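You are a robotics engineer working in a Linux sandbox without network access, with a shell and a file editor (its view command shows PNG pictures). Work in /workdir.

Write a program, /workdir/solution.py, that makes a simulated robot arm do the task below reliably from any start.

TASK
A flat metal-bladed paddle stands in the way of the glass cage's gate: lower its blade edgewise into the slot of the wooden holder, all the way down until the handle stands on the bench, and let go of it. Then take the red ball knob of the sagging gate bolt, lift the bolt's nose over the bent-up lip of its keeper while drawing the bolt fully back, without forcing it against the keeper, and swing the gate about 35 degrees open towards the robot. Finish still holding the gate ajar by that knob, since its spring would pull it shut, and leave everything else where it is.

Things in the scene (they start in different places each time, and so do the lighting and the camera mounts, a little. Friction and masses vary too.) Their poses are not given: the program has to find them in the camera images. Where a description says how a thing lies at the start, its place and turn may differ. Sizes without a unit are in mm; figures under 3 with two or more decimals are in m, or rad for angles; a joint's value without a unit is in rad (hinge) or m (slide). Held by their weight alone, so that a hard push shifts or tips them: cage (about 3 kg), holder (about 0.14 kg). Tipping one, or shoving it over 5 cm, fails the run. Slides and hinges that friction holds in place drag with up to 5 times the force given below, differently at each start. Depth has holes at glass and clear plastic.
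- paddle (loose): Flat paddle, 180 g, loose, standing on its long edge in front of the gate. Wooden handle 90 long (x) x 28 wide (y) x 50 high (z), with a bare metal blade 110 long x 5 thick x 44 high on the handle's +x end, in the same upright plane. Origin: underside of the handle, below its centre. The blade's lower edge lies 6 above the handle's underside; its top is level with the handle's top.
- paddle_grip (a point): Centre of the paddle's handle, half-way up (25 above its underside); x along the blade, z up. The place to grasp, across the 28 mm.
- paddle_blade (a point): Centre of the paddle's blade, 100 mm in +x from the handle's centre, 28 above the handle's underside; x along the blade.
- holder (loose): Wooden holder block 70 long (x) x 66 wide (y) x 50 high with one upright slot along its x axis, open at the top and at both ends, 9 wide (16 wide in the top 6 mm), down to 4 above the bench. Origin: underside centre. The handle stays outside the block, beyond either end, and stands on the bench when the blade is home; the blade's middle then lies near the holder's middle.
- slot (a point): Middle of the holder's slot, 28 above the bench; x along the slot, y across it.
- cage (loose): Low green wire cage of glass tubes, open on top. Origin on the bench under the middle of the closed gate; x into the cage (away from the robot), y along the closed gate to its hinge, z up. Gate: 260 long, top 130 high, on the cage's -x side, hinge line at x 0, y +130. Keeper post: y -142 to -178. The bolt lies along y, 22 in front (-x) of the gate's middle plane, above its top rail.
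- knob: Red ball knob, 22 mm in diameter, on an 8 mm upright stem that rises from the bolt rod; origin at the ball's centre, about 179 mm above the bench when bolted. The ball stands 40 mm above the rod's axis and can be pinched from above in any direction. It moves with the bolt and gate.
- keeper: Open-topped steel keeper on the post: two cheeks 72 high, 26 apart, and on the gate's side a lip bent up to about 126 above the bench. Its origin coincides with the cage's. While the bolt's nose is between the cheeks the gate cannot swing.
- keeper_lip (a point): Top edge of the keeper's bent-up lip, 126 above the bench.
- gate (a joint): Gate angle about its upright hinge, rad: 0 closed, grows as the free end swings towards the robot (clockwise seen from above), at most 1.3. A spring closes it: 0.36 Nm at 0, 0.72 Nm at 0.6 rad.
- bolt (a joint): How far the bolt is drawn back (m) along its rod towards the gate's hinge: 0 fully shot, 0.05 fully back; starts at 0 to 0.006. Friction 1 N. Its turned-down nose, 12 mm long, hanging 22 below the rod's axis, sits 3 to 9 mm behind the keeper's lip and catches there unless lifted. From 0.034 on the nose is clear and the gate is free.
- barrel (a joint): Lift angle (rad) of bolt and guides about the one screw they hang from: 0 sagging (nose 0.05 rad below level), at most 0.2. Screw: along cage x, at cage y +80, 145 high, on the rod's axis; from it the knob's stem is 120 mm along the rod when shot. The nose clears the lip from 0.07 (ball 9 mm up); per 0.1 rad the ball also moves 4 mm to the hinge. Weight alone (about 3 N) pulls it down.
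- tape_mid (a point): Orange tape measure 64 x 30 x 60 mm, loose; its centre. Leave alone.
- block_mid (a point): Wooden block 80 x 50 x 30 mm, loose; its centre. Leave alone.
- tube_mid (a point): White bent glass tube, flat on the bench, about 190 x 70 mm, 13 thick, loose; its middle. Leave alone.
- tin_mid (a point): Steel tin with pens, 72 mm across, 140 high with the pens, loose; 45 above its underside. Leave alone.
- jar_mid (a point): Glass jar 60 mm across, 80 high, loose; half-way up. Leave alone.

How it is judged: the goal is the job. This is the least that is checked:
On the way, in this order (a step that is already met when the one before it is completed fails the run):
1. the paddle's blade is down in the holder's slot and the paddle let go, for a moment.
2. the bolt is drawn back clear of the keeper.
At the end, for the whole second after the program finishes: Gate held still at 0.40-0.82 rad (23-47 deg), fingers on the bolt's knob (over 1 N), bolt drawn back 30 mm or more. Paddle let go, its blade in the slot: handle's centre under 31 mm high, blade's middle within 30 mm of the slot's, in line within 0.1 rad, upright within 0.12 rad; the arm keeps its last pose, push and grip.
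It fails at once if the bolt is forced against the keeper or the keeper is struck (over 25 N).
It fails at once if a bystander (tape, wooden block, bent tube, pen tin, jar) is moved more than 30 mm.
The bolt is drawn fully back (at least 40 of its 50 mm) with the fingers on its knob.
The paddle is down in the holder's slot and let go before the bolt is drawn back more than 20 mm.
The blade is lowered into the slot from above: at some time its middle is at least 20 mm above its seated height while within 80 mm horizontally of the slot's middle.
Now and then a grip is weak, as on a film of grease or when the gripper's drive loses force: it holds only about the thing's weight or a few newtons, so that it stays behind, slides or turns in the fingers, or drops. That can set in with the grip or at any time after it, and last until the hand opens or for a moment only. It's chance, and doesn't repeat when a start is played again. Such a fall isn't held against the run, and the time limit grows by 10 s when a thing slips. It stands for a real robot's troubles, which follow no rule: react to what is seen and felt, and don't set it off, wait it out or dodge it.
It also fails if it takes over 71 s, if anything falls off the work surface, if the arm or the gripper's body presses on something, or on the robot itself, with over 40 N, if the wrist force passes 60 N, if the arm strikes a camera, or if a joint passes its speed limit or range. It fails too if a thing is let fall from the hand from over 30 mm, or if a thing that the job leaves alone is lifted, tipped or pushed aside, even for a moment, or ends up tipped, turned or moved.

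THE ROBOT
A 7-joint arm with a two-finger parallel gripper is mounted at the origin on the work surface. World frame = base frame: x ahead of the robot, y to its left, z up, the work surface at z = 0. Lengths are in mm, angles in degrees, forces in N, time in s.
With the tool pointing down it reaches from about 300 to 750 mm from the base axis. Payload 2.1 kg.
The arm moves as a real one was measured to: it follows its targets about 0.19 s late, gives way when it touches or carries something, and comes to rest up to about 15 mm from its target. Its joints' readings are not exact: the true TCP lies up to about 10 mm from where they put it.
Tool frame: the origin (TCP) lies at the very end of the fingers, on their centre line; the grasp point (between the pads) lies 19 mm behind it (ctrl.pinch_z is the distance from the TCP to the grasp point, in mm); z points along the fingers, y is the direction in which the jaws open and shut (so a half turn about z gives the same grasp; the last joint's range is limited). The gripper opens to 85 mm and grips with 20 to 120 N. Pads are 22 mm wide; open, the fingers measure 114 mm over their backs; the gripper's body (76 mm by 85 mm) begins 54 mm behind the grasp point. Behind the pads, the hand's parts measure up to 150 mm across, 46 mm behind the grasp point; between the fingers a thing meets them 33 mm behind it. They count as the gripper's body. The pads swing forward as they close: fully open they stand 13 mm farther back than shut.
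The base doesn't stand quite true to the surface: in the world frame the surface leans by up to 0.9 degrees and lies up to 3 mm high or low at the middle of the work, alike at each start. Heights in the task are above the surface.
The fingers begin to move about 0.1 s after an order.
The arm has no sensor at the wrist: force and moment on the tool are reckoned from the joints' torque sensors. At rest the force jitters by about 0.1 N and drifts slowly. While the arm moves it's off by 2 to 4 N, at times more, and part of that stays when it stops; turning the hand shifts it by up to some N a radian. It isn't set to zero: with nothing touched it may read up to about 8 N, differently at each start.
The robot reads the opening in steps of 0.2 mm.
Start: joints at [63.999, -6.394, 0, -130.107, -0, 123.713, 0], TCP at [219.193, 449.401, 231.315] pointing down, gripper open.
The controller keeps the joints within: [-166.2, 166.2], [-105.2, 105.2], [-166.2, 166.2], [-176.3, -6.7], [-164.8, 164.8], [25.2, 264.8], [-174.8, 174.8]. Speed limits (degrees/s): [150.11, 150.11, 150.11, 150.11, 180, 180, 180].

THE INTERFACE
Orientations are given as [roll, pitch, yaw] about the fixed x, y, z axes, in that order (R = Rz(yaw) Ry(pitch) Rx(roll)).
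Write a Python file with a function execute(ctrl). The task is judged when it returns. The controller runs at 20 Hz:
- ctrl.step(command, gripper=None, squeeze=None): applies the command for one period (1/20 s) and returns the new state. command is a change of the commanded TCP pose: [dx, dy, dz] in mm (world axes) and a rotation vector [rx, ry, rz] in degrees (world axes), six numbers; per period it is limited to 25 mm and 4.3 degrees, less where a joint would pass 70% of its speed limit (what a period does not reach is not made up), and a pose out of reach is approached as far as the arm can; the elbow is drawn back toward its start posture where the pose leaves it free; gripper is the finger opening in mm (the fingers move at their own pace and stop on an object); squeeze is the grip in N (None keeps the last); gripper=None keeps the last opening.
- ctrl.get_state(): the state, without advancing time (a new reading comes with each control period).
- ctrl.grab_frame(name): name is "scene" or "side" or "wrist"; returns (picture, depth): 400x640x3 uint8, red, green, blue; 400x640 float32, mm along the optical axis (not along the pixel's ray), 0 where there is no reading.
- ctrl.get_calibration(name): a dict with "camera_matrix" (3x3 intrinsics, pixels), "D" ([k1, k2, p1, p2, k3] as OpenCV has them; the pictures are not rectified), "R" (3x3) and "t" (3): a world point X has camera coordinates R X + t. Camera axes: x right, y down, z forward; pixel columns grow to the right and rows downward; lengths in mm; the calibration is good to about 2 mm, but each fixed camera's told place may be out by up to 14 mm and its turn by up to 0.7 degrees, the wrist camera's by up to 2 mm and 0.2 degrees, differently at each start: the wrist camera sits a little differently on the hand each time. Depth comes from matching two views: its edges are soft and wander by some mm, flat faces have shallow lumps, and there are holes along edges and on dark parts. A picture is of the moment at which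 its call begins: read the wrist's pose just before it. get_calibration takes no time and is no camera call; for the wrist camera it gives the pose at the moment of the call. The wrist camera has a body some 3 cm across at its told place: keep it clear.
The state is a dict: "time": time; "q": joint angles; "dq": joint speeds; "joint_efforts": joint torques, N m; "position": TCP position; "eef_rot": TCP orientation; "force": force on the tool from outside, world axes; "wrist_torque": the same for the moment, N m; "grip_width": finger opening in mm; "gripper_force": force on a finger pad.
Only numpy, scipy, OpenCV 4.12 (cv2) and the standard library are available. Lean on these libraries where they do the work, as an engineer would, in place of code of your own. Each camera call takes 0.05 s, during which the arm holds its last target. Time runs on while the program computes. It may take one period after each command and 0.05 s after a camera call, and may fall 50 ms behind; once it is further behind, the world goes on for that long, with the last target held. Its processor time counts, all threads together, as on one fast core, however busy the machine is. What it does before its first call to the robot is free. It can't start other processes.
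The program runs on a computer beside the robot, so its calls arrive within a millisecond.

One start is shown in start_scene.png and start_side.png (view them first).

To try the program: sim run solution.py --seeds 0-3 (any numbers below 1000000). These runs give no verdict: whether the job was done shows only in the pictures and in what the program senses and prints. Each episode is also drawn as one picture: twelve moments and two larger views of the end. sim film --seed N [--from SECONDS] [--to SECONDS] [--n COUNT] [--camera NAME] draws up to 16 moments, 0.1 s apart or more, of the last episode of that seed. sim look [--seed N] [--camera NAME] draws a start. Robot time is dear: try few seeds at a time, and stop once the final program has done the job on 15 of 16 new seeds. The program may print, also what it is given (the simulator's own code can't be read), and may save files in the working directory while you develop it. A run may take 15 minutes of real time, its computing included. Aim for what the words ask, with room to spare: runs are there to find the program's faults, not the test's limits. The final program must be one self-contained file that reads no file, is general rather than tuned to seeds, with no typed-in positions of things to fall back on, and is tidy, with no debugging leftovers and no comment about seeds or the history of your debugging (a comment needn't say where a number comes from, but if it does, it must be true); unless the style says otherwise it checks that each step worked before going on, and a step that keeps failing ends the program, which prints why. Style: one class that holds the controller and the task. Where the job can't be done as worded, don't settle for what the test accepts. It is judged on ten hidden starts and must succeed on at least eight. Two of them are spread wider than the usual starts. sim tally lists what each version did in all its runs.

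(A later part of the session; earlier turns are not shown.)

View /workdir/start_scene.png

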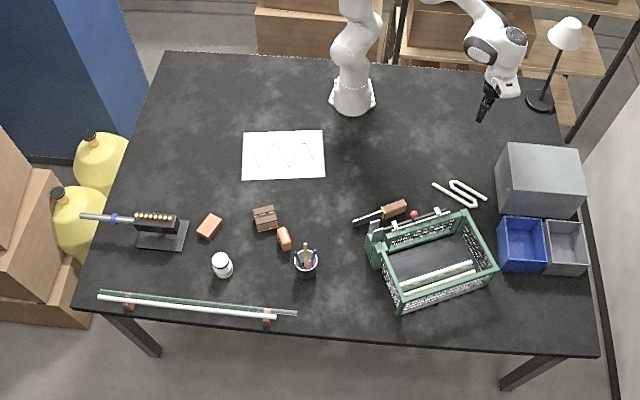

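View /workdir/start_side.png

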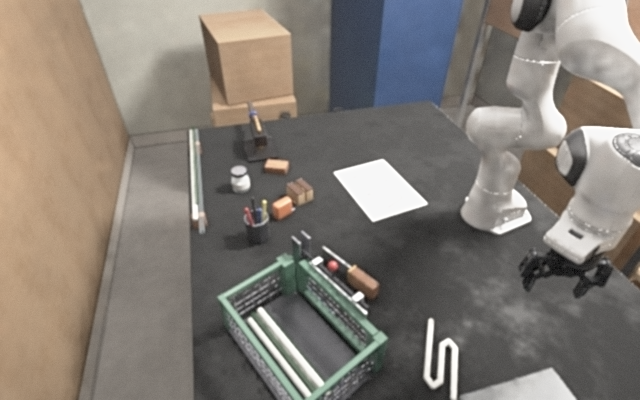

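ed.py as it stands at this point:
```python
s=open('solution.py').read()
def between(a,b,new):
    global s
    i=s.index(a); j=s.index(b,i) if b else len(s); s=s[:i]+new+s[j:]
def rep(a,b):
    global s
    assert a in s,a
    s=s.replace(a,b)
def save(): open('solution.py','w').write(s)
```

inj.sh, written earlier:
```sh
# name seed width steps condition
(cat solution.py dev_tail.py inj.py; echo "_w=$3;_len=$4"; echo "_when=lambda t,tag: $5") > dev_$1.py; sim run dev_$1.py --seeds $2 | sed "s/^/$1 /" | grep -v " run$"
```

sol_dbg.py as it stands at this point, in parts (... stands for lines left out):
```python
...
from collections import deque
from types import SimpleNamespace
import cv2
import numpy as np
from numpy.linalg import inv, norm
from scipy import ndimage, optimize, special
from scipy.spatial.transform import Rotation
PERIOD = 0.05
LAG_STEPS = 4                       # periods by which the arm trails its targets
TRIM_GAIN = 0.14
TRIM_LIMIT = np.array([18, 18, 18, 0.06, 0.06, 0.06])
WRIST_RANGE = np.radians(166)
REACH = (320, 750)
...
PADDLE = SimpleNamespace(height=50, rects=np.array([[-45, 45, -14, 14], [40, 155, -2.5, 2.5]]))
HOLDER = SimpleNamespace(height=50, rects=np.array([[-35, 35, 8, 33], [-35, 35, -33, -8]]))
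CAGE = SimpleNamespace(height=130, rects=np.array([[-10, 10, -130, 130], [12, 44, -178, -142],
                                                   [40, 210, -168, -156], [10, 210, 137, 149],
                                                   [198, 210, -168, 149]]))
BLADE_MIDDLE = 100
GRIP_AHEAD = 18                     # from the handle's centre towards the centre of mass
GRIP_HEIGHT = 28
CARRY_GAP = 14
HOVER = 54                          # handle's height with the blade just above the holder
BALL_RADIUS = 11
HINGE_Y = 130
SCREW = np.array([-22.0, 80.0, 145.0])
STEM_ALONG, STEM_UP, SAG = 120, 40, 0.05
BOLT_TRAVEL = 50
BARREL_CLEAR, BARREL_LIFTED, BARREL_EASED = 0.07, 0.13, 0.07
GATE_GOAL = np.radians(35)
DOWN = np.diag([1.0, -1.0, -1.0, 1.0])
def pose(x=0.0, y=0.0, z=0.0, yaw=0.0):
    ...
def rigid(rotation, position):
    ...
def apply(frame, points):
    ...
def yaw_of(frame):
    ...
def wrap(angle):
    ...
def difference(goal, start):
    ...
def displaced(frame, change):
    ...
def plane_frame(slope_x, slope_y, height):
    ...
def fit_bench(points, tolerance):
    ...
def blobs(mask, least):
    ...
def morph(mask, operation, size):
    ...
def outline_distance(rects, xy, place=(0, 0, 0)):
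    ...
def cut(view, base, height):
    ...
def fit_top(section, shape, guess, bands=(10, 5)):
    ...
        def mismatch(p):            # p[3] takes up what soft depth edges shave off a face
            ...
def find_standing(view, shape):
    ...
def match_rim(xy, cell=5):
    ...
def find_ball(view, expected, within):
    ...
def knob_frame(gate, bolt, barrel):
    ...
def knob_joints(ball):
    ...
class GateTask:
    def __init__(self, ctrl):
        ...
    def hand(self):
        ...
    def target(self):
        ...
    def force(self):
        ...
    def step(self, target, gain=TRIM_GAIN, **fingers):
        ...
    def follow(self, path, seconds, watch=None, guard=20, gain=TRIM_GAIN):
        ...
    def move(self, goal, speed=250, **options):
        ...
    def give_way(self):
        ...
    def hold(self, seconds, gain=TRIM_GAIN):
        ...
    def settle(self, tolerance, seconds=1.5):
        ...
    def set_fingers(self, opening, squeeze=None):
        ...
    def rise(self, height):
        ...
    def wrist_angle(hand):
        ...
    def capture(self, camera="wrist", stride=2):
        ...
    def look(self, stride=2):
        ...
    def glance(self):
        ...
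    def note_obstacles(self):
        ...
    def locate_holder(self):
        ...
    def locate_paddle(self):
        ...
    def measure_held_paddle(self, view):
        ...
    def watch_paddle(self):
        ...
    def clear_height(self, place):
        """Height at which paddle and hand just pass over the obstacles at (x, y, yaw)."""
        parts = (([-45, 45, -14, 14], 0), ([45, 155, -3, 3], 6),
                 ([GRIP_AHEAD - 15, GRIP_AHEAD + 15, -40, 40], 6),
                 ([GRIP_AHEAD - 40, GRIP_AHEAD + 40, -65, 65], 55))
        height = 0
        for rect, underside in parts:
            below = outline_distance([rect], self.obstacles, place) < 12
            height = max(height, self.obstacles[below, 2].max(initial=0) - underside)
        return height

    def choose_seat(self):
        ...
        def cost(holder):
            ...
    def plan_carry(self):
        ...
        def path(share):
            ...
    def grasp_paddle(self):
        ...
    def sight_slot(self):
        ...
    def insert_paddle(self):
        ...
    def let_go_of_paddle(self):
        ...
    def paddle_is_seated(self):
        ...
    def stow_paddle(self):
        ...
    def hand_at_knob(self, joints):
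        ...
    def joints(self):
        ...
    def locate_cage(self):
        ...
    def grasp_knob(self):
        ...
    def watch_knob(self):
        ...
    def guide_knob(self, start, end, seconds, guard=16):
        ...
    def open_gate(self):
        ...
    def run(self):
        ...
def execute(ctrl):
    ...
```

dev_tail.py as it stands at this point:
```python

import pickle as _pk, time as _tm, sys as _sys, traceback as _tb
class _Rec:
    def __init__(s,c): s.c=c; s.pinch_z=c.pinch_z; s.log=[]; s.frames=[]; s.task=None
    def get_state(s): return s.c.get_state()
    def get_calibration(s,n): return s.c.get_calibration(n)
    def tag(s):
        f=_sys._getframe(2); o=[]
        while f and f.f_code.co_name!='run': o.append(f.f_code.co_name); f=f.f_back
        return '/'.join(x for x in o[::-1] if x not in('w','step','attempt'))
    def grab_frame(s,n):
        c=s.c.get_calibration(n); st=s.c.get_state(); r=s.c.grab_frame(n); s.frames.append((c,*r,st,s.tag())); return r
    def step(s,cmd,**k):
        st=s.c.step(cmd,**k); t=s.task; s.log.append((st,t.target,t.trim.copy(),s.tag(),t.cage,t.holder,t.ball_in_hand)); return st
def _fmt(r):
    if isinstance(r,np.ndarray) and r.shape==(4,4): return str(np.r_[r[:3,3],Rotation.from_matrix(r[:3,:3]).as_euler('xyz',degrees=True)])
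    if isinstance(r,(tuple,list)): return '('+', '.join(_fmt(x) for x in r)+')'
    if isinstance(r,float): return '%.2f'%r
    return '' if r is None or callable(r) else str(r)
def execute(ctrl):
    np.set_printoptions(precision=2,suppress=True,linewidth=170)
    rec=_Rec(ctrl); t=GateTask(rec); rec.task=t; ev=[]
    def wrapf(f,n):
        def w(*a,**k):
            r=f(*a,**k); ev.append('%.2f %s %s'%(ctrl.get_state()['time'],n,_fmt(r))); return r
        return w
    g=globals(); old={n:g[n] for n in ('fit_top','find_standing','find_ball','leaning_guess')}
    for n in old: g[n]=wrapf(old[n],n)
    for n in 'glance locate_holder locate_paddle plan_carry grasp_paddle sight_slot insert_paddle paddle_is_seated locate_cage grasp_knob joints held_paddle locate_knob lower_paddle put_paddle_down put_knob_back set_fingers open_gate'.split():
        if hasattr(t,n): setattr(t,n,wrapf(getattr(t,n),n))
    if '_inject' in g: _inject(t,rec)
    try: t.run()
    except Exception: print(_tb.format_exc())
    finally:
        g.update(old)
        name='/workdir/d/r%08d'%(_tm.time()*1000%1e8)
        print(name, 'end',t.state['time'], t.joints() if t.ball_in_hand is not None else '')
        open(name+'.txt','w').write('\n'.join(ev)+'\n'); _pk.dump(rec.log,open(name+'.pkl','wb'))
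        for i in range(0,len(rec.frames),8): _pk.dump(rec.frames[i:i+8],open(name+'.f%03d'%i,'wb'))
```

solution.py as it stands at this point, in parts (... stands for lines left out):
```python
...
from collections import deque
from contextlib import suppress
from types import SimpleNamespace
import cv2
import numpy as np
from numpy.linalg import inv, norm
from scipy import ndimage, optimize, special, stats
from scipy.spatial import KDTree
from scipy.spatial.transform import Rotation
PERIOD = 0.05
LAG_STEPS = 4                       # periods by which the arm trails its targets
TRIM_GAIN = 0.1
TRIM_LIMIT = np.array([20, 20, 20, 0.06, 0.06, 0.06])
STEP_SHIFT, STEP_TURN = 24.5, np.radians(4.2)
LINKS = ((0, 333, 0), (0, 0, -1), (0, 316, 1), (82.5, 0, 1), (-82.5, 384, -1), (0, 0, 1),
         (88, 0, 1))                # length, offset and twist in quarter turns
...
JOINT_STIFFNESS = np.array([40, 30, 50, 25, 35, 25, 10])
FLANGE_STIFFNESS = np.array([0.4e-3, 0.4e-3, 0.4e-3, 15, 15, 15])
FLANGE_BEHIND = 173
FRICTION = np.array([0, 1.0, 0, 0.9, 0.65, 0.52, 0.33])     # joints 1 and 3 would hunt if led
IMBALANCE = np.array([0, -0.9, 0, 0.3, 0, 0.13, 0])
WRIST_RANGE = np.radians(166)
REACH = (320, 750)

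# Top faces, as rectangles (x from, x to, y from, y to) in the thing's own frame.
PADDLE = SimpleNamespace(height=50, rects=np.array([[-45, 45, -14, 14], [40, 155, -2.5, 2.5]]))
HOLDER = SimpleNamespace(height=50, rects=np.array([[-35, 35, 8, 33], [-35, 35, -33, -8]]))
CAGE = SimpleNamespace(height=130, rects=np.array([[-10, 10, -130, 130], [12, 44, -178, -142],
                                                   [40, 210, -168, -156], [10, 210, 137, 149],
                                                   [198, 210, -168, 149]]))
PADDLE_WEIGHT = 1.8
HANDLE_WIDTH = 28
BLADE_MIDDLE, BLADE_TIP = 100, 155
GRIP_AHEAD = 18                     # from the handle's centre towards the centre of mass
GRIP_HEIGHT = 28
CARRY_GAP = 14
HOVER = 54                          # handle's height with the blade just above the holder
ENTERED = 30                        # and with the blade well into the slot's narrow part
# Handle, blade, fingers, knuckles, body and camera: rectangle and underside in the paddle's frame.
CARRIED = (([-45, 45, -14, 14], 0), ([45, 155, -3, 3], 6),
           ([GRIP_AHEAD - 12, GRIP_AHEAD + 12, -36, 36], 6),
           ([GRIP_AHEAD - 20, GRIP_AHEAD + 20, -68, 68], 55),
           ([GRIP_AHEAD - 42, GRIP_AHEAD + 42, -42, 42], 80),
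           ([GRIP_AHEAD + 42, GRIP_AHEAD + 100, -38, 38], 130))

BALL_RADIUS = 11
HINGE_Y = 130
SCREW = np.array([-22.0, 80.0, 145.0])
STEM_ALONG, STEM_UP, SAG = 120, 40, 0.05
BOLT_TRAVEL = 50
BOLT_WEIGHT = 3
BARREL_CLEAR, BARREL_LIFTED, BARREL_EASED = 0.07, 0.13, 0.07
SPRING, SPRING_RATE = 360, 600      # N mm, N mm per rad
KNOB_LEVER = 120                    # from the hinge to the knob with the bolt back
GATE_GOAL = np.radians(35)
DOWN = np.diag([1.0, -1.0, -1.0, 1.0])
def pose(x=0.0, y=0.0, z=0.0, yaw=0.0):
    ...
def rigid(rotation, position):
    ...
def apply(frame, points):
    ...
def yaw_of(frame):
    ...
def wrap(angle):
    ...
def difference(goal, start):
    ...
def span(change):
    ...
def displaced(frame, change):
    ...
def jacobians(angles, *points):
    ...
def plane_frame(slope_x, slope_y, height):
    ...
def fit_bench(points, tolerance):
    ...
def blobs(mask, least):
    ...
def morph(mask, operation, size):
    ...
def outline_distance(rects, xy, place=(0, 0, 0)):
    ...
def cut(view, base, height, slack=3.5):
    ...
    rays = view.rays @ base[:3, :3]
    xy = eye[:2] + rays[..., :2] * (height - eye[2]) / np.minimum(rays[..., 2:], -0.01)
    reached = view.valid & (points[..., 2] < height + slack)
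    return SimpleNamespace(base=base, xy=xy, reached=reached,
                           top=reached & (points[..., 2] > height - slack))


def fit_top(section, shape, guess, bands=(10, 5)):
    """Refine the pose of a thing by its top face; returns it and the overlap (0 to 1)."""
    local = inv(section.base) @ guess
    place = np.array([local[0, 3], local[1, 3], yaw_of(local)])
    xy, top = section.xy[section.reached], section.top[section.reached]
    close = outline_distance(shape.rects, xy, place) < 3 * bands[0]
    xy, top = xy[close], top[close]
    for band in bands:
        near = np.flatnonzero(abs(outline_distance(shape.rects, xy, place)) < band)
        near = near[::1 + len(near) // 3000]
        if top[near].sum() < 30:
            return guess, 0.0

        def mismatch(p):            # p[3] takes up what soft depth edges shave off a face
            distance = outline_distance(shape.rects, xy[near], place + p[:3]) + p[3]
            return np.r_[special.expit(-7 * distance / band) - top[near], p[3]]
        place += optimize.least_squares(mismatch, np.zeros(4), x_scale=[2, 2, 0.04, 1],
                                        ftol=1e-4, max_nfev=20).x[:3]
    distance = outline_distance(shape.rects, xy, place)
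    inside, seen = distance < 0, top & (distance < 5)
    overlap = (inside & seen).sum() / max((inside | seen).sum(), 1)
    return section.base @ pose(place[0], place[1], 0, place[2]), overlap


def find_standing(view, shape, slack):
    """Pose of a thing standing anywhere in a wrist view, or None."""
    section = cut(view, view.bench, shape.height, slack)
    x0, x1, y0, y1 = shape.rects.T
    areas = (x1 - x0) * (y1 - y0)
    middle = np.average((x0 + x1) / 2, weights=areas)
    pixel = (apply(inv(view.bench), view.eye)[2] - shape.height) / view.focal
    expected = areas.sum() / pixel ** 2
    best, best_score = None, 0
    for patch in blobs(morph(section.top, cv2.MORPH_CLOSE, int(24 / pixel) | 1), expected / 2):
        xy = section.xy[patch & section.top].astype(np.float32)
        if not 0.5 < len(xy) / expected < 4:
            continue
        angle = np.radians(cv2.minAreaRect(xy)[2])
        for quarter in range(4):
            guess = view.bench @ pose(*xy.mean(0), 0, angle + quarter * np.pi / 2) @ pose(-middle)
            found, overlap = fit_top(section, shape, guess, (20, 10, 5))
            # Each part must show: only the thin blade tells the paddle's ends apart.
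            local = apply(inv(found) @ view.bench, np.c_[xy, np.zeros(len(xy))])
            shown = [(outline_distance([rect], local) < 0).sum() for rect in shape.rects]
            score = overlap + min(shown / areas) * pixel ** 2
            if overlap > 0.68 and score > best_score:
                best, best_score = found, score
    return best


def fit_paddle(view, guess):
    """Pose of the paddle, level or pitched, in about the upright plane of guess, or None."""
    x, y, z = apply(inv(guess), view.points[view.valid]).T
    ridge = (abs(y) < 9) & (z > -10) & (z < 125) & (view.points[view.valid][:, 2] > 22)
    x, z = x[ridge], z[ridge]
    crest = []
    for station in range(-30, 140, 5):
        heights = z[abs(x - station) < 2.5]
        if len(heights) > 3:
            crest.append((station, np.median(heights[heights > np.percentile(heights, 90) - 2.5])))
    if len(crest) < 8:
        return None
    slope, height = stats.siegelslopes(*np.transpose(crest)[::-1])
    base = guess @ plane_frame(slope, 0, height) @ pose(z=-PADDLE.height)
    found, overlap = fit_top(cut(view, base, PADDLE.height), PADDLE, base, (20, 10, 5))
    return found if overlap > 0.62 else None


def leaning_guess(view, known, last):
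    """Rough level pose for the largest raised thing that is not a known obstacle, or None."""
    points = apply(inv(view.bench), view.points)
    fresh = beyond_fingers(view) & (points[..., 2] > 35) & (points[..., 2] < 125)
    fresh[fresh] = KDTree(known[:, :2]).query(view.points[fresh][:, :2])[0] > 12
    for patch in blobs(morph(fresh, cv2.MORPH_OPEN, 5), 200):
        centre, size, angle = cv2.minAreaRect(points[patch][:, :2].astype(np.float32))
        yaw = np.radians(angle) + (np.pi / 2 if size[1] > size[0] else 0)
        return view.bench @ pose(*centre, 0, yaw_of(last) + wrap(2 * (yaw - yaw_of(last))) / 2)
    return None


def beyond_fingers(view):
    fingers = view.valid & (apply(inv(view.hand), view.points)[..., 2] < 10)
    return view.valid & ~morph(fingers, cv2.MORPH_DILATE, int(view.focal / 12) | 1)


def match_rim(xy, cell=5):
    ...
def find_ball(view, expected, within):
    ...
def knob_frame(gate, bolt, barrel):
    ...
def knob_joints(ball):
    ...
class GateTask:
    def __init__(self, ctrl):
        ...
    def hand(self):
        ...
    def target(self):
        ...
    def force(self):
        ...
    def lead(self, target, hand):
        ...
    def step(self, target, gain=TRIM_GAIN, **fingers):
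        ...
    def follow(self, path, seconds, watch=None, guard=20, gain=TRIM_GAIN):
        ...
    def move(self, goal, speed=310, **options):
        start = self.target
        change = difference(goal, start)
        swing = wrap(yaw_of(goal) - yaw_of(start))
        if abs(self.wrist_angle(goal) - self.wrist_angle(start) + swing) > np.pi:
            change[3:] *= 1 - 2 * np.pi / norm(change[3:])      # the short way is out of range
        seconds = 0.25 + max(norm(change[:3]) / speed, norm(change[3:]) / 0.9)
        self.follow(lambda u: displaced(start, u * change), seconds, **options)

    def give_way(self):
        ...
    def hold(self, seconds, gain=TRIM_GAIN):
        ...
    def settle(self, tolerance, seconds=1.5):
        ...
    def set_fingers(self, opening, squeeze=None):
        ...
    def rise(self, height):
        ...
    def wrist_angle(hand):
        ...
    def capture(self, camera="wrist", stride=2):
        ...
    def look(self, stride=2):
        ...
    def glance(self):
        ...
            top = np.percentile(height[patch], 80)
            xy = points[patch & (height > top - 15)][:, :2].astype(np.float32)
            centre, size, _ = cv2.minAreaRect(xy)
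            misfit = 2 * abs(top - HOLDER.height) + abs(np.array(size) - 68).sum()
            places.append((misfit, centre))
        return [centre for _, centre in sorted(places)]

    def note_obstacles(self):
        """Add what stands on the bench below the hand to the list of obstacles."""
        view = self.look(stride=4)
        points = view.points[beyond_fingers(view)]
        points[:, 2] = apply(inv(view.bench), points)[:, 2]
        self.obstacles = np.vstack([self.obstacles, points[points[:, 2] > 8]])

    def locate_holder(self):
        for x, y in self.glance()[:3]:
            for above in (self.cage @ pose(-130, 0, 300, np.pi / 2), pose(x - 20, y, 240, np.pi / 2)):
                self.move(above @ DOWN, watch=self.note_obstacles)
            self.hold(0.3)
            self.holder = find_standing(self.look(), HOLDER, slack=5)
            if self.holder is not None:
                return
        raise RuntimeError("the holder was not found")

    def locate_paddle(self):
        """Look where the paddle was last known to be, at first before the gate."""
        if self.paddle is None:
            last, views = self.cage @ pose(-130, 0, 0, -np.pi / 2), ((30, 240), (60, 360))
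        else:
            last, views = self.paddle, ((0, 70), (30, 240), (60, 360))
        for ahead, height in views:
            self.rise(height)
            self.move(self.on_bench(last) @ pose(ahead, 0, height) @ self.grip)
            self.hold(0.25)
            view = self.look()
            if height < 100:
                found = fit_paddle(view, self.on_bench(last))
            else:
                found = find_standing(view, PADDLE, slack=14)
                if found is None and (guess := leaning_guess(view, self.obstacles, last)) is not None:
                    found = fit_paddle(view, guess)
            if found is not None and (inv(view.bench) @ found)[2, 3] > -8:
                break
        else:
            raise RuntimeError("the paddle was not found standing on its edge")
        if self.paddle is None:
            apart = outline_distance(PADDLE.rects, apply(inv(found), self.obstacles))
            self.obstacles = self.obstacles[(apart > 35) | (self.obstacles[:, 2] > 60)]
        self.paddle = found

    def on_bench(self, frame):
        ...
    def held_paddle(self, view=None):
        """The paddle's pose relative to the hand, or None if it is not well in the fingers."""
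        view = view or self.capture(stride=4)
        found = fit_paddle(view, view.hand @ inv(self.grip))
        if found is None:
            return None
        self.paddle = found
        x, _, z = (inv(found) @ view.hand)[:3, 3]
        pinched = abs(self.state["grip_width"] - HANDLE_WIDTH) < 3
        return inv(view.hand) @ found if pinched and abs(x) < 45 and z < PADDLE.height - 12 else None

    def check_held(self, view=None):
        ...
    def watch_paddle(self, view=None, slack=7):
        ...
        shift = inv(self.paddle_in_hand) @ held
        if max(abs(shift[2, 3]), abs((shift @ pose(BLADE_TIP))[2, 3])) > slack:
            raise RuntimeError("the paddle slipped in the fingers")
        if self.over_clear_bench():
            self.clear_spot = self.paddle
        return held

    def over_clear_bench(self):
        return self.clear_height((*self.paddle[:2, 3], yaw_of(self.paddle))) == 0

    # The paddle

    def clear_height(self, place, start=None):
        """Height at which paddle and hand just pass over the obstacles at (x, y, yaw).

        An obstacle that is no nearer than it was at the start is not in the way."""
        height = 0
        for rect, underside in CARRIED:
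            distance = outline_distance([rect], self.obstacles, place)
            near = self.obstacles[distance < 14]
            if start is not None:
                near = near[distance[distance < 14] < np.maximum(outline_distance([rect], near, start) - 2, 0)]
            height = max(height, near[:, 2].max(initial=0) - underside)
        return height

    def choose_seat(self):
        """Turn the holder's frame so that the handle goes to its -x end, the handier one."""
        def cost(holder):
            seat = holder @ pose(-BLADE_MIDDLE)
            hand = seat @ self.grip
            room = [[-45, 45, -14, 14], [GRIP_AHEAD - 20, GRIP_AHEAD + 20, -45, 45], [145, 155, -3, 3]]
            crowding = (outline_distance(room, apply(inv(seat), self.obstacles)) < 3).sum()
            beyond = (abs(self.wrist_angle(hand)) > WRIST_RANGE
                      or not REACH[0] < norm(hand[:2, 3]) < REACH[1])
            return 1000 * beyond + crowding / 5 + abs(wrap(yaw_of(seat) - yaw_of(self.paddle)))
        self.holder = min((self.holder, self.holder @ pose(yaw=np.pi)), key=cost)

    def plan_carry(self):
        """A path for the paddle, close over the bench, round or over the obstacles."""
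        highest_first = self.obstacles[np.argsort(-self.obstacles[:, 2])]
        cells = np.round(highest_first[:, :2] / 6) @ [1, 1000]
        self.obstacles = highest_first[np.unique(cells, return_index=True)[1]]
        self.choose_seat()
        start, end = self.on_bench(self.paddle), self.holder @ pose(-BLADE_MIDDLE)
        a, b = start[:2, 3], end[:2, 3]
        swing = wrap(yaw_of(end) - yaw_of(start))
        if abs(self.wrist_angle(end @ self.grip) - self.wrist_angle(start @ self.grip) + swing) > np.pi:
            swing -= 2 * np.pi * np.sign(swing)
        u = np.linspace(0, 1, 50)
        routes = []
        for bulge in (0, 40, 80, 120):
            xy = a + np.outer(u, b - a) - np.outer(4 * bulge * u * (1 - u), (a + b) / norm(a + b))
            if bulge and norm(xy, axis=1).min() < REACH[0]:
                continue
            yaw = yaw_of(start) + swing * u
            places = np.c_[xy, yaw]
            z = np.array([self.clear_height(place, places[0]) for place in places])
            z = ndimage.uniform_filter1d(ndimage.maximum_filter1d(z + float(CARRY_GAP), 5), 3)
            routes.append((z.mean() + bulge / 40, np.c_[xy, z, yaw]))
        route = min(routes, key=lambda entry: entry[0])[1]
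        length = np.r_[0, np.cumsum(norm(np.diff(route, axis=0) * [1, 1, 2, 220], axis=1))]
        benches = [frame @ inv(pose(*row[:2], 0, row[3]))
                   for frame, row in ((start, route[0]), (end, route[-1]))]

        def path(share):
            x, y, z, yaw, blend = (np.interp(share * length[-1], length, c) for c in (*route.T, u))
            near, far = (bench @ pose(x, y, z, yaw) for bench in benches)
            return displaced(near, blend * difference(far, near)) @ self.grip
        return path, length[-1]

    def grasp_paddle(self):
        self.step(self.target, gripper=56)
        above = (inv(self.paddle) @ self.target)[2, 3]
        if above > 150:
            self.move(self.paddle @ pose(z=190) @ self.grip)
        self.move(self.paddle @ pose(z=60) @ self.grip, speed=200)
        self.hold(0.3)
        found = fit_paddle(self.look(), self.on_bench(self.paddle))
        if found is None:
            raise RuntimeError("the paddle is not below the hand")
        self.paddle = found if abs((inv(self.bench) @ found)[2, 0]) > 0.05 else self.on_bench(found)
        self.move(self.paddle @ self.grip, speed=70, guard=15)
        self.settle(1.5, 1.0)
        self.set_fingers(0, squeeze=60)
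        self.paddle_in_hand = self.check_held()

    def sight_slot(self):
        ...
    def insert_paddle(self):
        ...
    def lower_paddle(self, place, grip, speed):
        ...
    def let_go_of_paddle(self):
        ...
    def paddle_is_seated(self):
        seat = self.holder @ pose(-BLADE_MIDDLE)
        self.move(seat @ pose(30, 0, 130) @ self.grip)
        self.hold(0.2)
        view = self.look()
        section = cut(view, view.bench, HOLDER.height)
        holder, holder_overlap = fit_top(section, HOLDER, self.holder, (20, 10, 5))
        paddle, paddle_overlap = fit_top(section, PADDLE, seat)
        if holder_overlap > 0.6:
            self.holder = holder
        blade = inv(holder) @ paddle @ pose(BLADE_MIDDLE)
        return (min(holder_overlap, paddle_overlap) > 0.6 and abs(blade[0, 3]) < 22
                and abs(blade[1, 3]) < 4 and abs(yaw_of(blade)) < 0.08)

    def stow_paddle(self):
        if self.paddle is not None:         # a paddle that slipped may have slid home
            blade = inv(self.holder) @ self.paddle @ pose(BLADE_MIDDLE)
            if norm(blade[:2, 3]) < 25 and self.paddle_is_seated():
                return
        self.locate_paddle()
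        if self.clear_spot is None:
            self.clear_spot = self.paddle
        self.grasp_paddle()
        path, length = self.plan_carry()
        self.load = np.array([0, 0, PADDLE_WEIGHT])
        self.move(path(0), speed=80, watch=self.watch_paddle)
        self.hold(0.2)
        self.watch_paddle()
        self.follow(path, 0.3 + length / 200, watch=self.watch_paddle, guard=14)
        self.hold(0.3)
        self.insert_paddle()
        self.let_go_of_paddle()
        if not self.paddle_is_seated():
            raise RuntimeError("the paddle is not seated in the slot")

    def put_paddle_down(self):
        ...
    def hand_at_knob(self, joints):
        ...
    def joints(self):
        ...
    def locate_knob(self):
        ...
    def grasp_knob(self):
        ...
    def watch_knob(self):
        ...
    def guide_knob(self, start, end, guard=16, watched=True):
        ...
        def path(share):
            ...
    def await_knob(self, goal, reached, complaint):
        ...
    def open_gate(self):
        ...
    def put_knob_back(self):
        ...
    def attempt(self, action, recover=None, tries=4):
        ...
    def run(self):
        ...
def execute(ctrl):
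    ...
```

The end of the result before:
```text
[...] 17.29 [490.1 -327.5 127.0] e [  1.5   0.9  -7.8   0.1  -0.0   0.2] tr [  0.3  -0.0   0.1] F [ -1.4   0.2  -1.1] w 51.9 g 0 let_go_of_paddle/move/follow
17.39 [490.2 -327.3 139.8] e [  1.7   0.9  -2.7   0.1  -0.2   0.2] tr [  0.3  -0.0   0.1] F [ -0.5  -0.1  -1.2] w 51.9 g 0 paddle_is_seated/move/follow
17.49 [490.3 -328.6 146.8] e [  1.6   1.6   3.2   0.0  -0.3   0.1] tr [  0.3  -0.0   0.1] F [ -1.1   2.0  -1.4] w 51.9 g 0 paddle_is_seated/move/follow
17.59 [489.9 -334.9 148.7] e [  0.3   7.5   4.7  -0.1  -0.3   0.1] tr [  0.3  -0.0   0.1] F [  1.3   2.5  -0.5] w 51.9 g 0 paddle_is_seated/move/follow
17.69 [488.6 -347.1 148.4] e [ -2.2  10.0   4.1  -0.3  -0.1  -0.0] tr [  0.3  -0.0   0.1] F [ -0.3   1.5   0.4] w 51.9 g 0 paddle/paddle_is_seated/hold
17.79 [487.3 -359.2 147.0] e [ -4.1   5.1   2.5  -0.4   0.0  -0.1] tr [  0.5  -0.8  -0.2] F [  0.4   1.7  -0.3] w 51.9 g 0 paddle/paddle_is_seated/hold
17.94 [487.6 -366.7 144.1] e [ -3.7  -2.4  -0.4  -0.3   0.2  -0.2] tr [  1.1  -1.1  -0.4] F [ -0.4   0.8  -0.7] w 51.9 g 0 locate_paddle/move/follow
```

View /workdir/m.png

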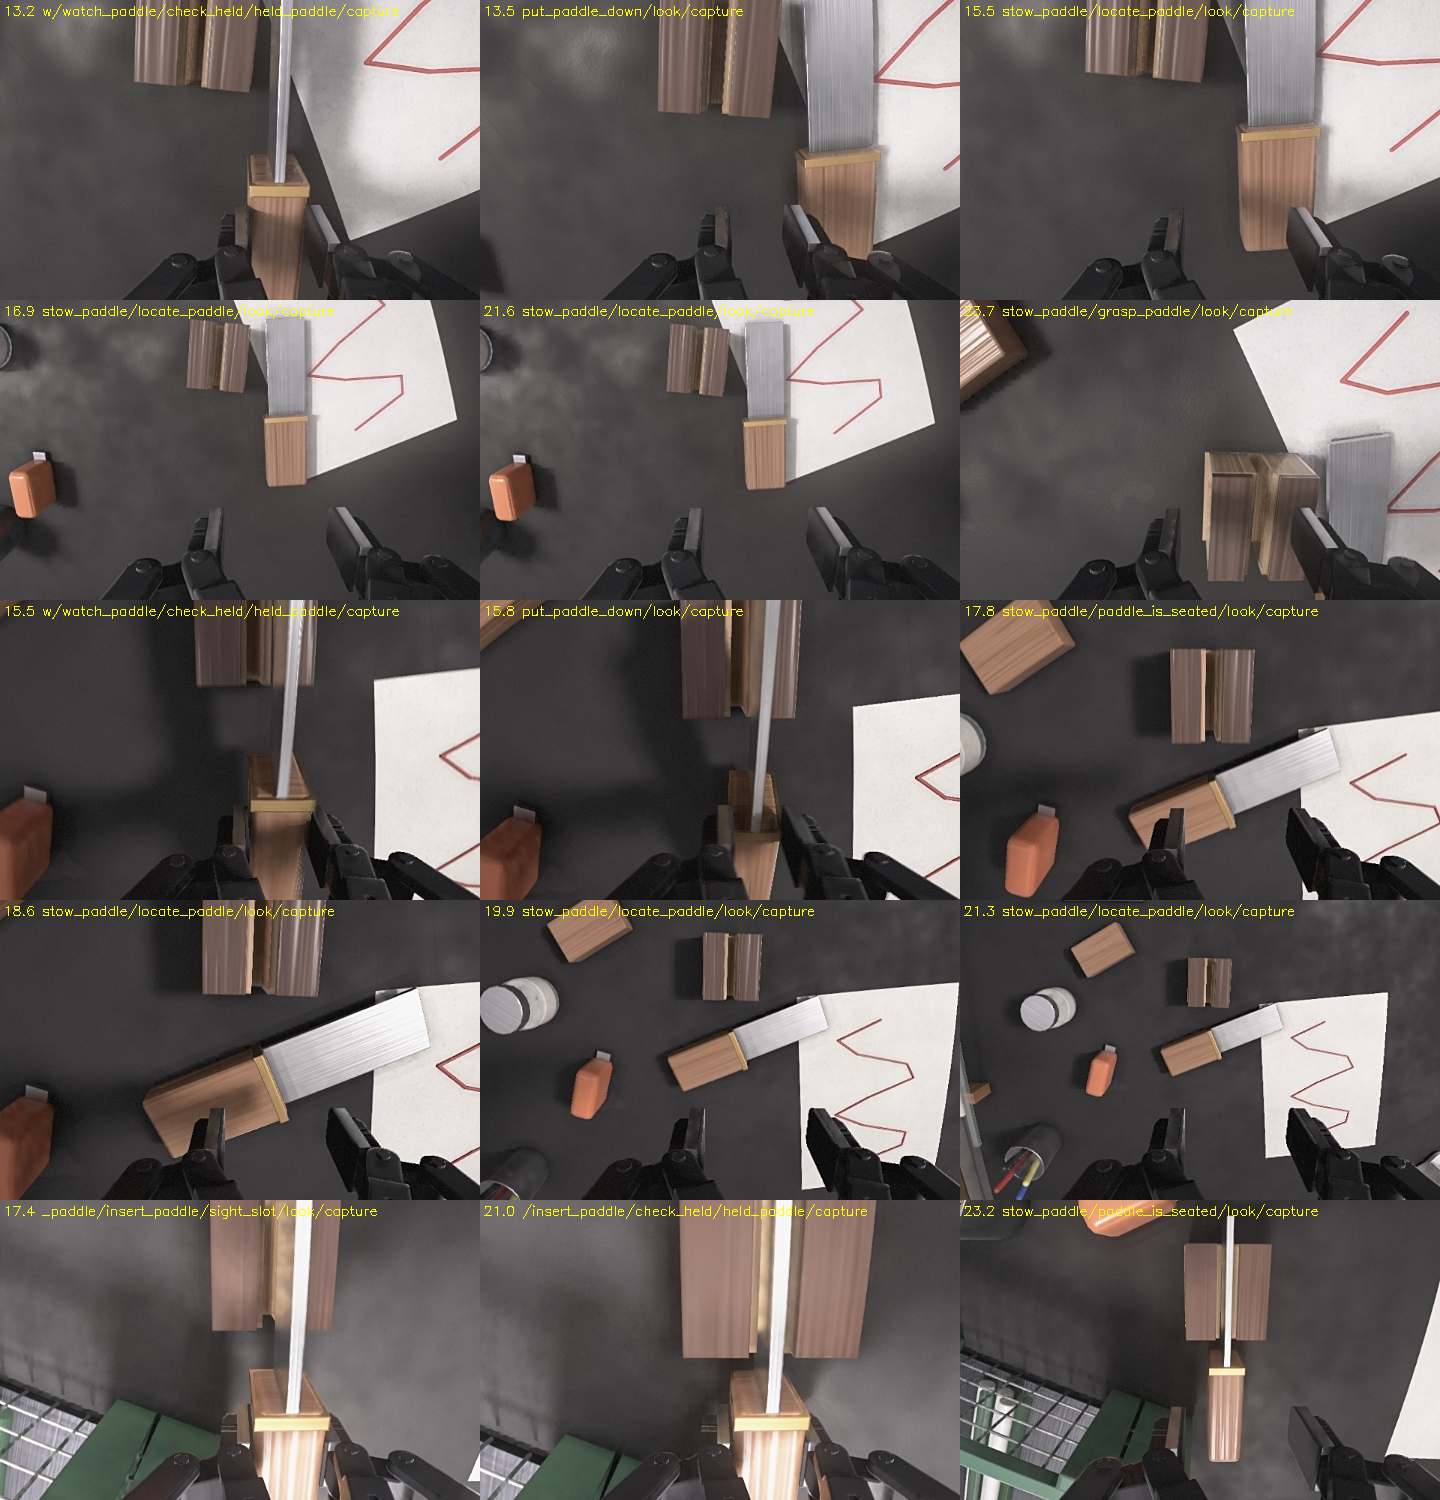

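```bash
cd /workdir; python3 - <<'E'
from ed import *
rep("def fit_paddle(view, guess):","def fit_paddle(view, guess, bands=COARSE_TO_FINE):")
rep("PADDLE, base, (20, 10, 5))","PADDLE, base, bands)")
rep("bands=(10, 5)","bands=COARSE_TO_FINE")
rep(", (20, 10, 5))",")")
rep("fit_top(section, PADDLE, seat)","fit_top(section, PADDLE, holder @ pose(-BLADE_MIDDLE), FINE)")
rep("fit_paddle(view, view.hand @ inv(self.grip))","fit_paddle(view, view.hand @ inv(self.grip), FINE)")
rep("PADDLE_WEIGHT =","COARSE_TO_FINE, FINE = (20, 10, 5), (5, 5, 5)      # search widths in fitting these outlines\n\nPADDLE_WEIGHT =")
between("def leaning_guess","def beyond_fingers",'''def find_fallen_paddle(view, known, last):
    """Pose of the paddle, standing or leaning, among the things not known before, or None."""
    points = apply(inv(view.bench), view.points)
    fresh = beyond_fingers(view) & (points[..., 2] > 35) & (points[..., 2] < 125)
    fresh[fresh] = KDTree(known[:, :2]).query(view.points[fresh][:, :2])[0] > 12
    for patch in blobs(morph(fresh, cv2.MORPH_OPEN, 5), 200):
        centre, size, angle = cv2.minAreaRect(points[patch][:, :2].astype(np.float32))
        yaw = np.radians(angle) + (np.pi / 2 if size[1] > size[0] else 0)
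        yaw = yaw_of(last) + wrap(2 * (yaw - yaw_of(last))) / 2
        for bands in (FINE, COARSE_TO_FINE):
            found = fit_paddle(view, view.bench @ pose(*centre, 0, yaw), bands)
            if found is not None and norm((found - last)[:2, 3]) < 150:
                return found
    return None


''')
between("    def note_obstacles","    def locate_holder",'''    def note_obstacles(self):
        """Add the tops of the things below the hand to the obstacles: x, y and height."""
        view = self.look(stride=4)
        height = (apply(inv(view.bench), view.points)[..., 2] * beyond_fingers(view)).astype(np.float32)
        tops = (height > 8) & (height > cv2.dilate(height, np.ones((3, 3))) - 6)
        points = np.vstack([self.obstacles, np.c_[view.points[tops][:, :2], height[tops]]])
        points = points[np.argsort(-points[:, 2])]
        cells = np.round(points[:, :2] / 6) @ [1, 1000]
        self.obstacles = points[np.unique(cells, return_index=True)[1]]

''')
rep("""            self.hold(0.3)
            self.holder = find""","""            self.hold(0.25)
            self.note_obstacles()
            self.holder = find""")
rep("""            if height < 100:
                found = fit_paddle(view, self.on_bench(last))
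            else:
                found = find_standing(view, PADDLE, slack=14)
                if found is None and (guess := leaning_guess(view, self.obstacles, last)) is not None:
                    found = fit_paddle(view, guess)
""","""            if self.paddle is None:
                found = find_standing(view, PADDLE, slack=14)
            elif height < 100:
                found = fit_paddle(view, self.on_bench(last), FINE)
            else:
                found = find_fallen_paddle(view, self.obstacles, last)
""")
rep("(apart > 35)","(apart > 20)")
rep("found = fit_paddle(self.look(), self.on_bench(self.paddle))","bands = COARSE_TO_FINE if self.clear_of_holder() else FINE\n        found = fit_paddle(self.look(), self.on_bench(self.paddle), bands)")
rep('''    def over_clear_bench(self):
        return self.clear_height((*self.paddle[:2, 3], yaw_of(self.paddle))) == 0
''','''    def over_clear_bench(self):
        return self.clear_height((*self.paddle[:2, 3], yaw_of(self.paddle))) == 0

    def clear_of_holder(self):
        return norm((self.paddle @ pose(BLADE_MIDDLE) - self.holder)[:2, 3]) > 110
''')
between("        height = 0\n        for rect","    def grasp_paddle",'''        height = 0
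        around = self.obstacles[norm(self.obstacles[:, :2] - place[:2], axis=1) < BLADE_TIP + 2 * SIDE_GAP]
        for rect, underside in CARRIED:
            near = around[around[:, 2] > underside + height]
            gap = SIDE_GAP
            if start is not None:
                gap = np.clip(outline_distance([rect], near, start) - 2, 0, SIDE_GAP)
            below = near[outline_distance([rect], near, place) < gap]
            height = max(height, below[:, 2].max(initial=0) - underside)
        return height

    def choose_seat(self):
        """Turn the holder's frame so that the handle goes to its -x end, the handier one."""
        others = self.obstacles[outline_distance(HOLDER.rects, apply(inv(self.holder), self.obstacles)) > 15]

        def cost(holder):
            seat = holder @ pose(-BLADE_MIDDLE)
            hand = seat @ self.grip
            local = apply(inv(seat), others)
            crowding = sum(np.clip(8 - outline_distance([rect], local[others[:, 2] > underside]), 0, 20).sum()
                           for rect, underside in CARRIED)
            beyond = (abs(self.wrist_angle(hand)) > WRIST_RANGE
                      or not REACH[0] < norm(hand[:2, 3]) < REACH[1])
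            return 1000 * beyond + crowding / 8 + abs(wrap(yaw_of(seat) - yaw_of(self.paddle)))
        self.holder = min((self.holder, self.holder @ pose(yaw=np.pi)), key=cost)

    def route(self, start, end, bulge, run_in):
        """Rows of x, y, height and yaw: a curve bulging towards the robot, then a straight run."""
        a, b = start[:2, 3], (end @ pose(-run_in))[:2, 3]
        swing = self.swing(start @ self.grip, end @ self.grip)
        u = np.linspace(0, 1, 3 + int((norm(b - a) + bulge + BLADE_MIDDLE * abs(swing)) / 10))
        curve = a + np.outer(u, b - a) - np.outer(4 * bulge * u * (1 - u), (a + b) / norm(a + b))
        places = np.c_[curve, yaw_of(start) + swing * u]
        run = np.linspace(places[-1], [*end[:2, 3], places[-1, 2]], 1 + run_in // 10)
        places = np.vstack([places, run[1:]])
        heights = np.array([self.clear_height(place, places[0]) for place in places], float)
        heights = ndimage.uniform_filter1d(ndimage.maximum_filter1d(heights, 3), 3)
        return np.c_[places[:, :2], heights + CARRY_GAP, places[:, 2]]

    def plan_carry(self):
        """A path of the hand, and its length, that takes the paddle to above the slot.

        It keeps close to the bench and, where it has to rise, moves along the blade if it
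        can, so that a paddle that slips comes down on its edge."""
        def cost(route):
            dx, dy = np.diff(route[:, :2], axis=0).T
            raised, yaw = route[1:, 2] - CARRY_GAP, route[1:, 3]
            sideways = abs(dy * np.cos(yaw) - dx * np.sin(yaw))
            radii = norm(route[:, :2], axis=1)
            beyond = max(REACH[0] - radii.min(), radii.max() - REACH[1], 0)
            return np.hypot(dx, dy) @ (1 + raised / 50) + sideways @ raised / 10 + 30 * beyond

        self.choose_seat()
        start, end = self.on_bench(self.paddle), self.holder @ pose(-BLADE_MIDDLE)
        route = min((self.route(start, end, bulge, run_in)
                     for bulge in (0, 30, 70, 120) for run_in in (0, 150)), key=cost)
        length = np.r_[0, np.cumsum(norm(np.diff(route, axis=0) * [1, 1, 2.5, 220], axis=1))]
        benches = [frame @ inv(pose(*row[:2], 0, row[3]))
                   for frame, row in ((start, route[0]), (end, route[-1]))]

        def path(share):
            place = pose(*(np.interp(share * length[-1], length, column) for column in route.T))
            near, far = (bench @ place for bench in benches)
            return displaced(near, share * difference(far, near)) @ self.grip
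        return path, length[-1]

''')
rep("CARRY_GAP = 14\n","CARRY_GAP, SIDE_GAP = 14, 15\n")
rep("-36, 36], 6)","-40, 40], 6)")
rep("""        swing = wrap(yaw_of(goal) - yaw_of(start))
        if abs(self.wrist_angle(goal) - self.wrist_angle(start) + swing) > np.pi:
""","""        if abs(self.swing(start, goal)) > np.pi:
""")
rep("    # Seeing\n",'''    def swing(self, start, goal):
        """The hand's turn about the vertical that keeps the last joint within its range."""
        bearings = [np.arctan2(hand[1, 3], hand[0, 3]) for hand in (start, goal)]
        return bearings[1] - bearings[0] - self.wrist_angle(goal) + self.wrist_angle(start)

    # Seeing
''')
rep("""        self.grasp_paddle()
        path, length = self.plan_carry()
""","""        self.approach_paddle()
        path, length = self.plan_carry()
        self.grasp_paddle()
""")
rep("    def grasp_paddle(self):\n","    def approach_paddle(self):\n")
rep("        self.move(self.paddle @ self.grip, speed=70","\n    def grasp_paddle(self):\n        self.move(self.paddle @ self.grip, speed=70")
save()
E
sed -i 's/leaning_guess/find_fallen_paddle/' dev_tail.py; rm d/r*
sh inj.sh rise 14 28.3 999 "tag.endswith('stow_paddle/follow') and t.hand[2,3]>60" &
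sh inj.sh high 11 28.3 999 "tag.endswith('stow_paddle/follow') and _dh(t)<130" &
sh inj.sh lift 13 22.1 999 "'guide' in tag and t.joints()[2]>0.1" &
wait
```

```text
rise seed 14: ran (42.88 s, 0.58 s of it while the program computed)
rise   peaks (forces smoothed over 0.04 s; joint_speed as a share of its limit): {'wrist_N': 10.16, 'joint_speed': 0.48}
rise   printed:
rise     inject 12.8 [502.74 -88.94  61.94]
rise     13.2 s: the paddle is not in the fingers; trying again
rise     Done: paddle seated, bolt 50 mm back, gate held at 36 degrees
rise     /workdir/d/r20433525 end 41.3583 [ 0.63 49.91  0.07]
rise seed 14 drawn, picture: /workdir/pics/film_34_14.png
lift seed 13: ran (45.24 s, 0.49 s of it while the program computed)
lift   peaks (forces smoothed over 0.04 s; joint_speed as a share of its limit): {'wrist_N': 10.12, 'joint_speed': 0.39}
lift   printed:
lift     inject 30.5333 [624.96  62.77 179.83]
lift     30.8 s: the knob slipped in the fingers; trying again
lift     Done: paddle seated, bolt 49 mm back, gate held at 36 degrees
lift     /workdir/d/r20437117 end 43.7833 [ 0.63 49.46  0.07]
lift seed 13 drawn, picture: /workdir/pics/film_35_13.png
high seed 11: ran (46.68 s, 0.48 s of it while the program computed)
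high   peaks (forces smoothed over 0.04 s; joint_speed as a share of its limit): {'wrist_N': 11.2, 'joint_speed': 0.49}
high   printed:
high     inject 15.6583 [ 488.01 -294.13   75.88]
high     16.0 s: the paddle is not in the fingers; trying again
high     Done: paddle seated, bolt 50 mm back, gate held at 36 degrees
high     /workdir/d/r20472880 end 45.2667 [ 0.62 50.28  0.07]
high seed 11 drawn, picture: /workdir/pics/film_36_11.png
```

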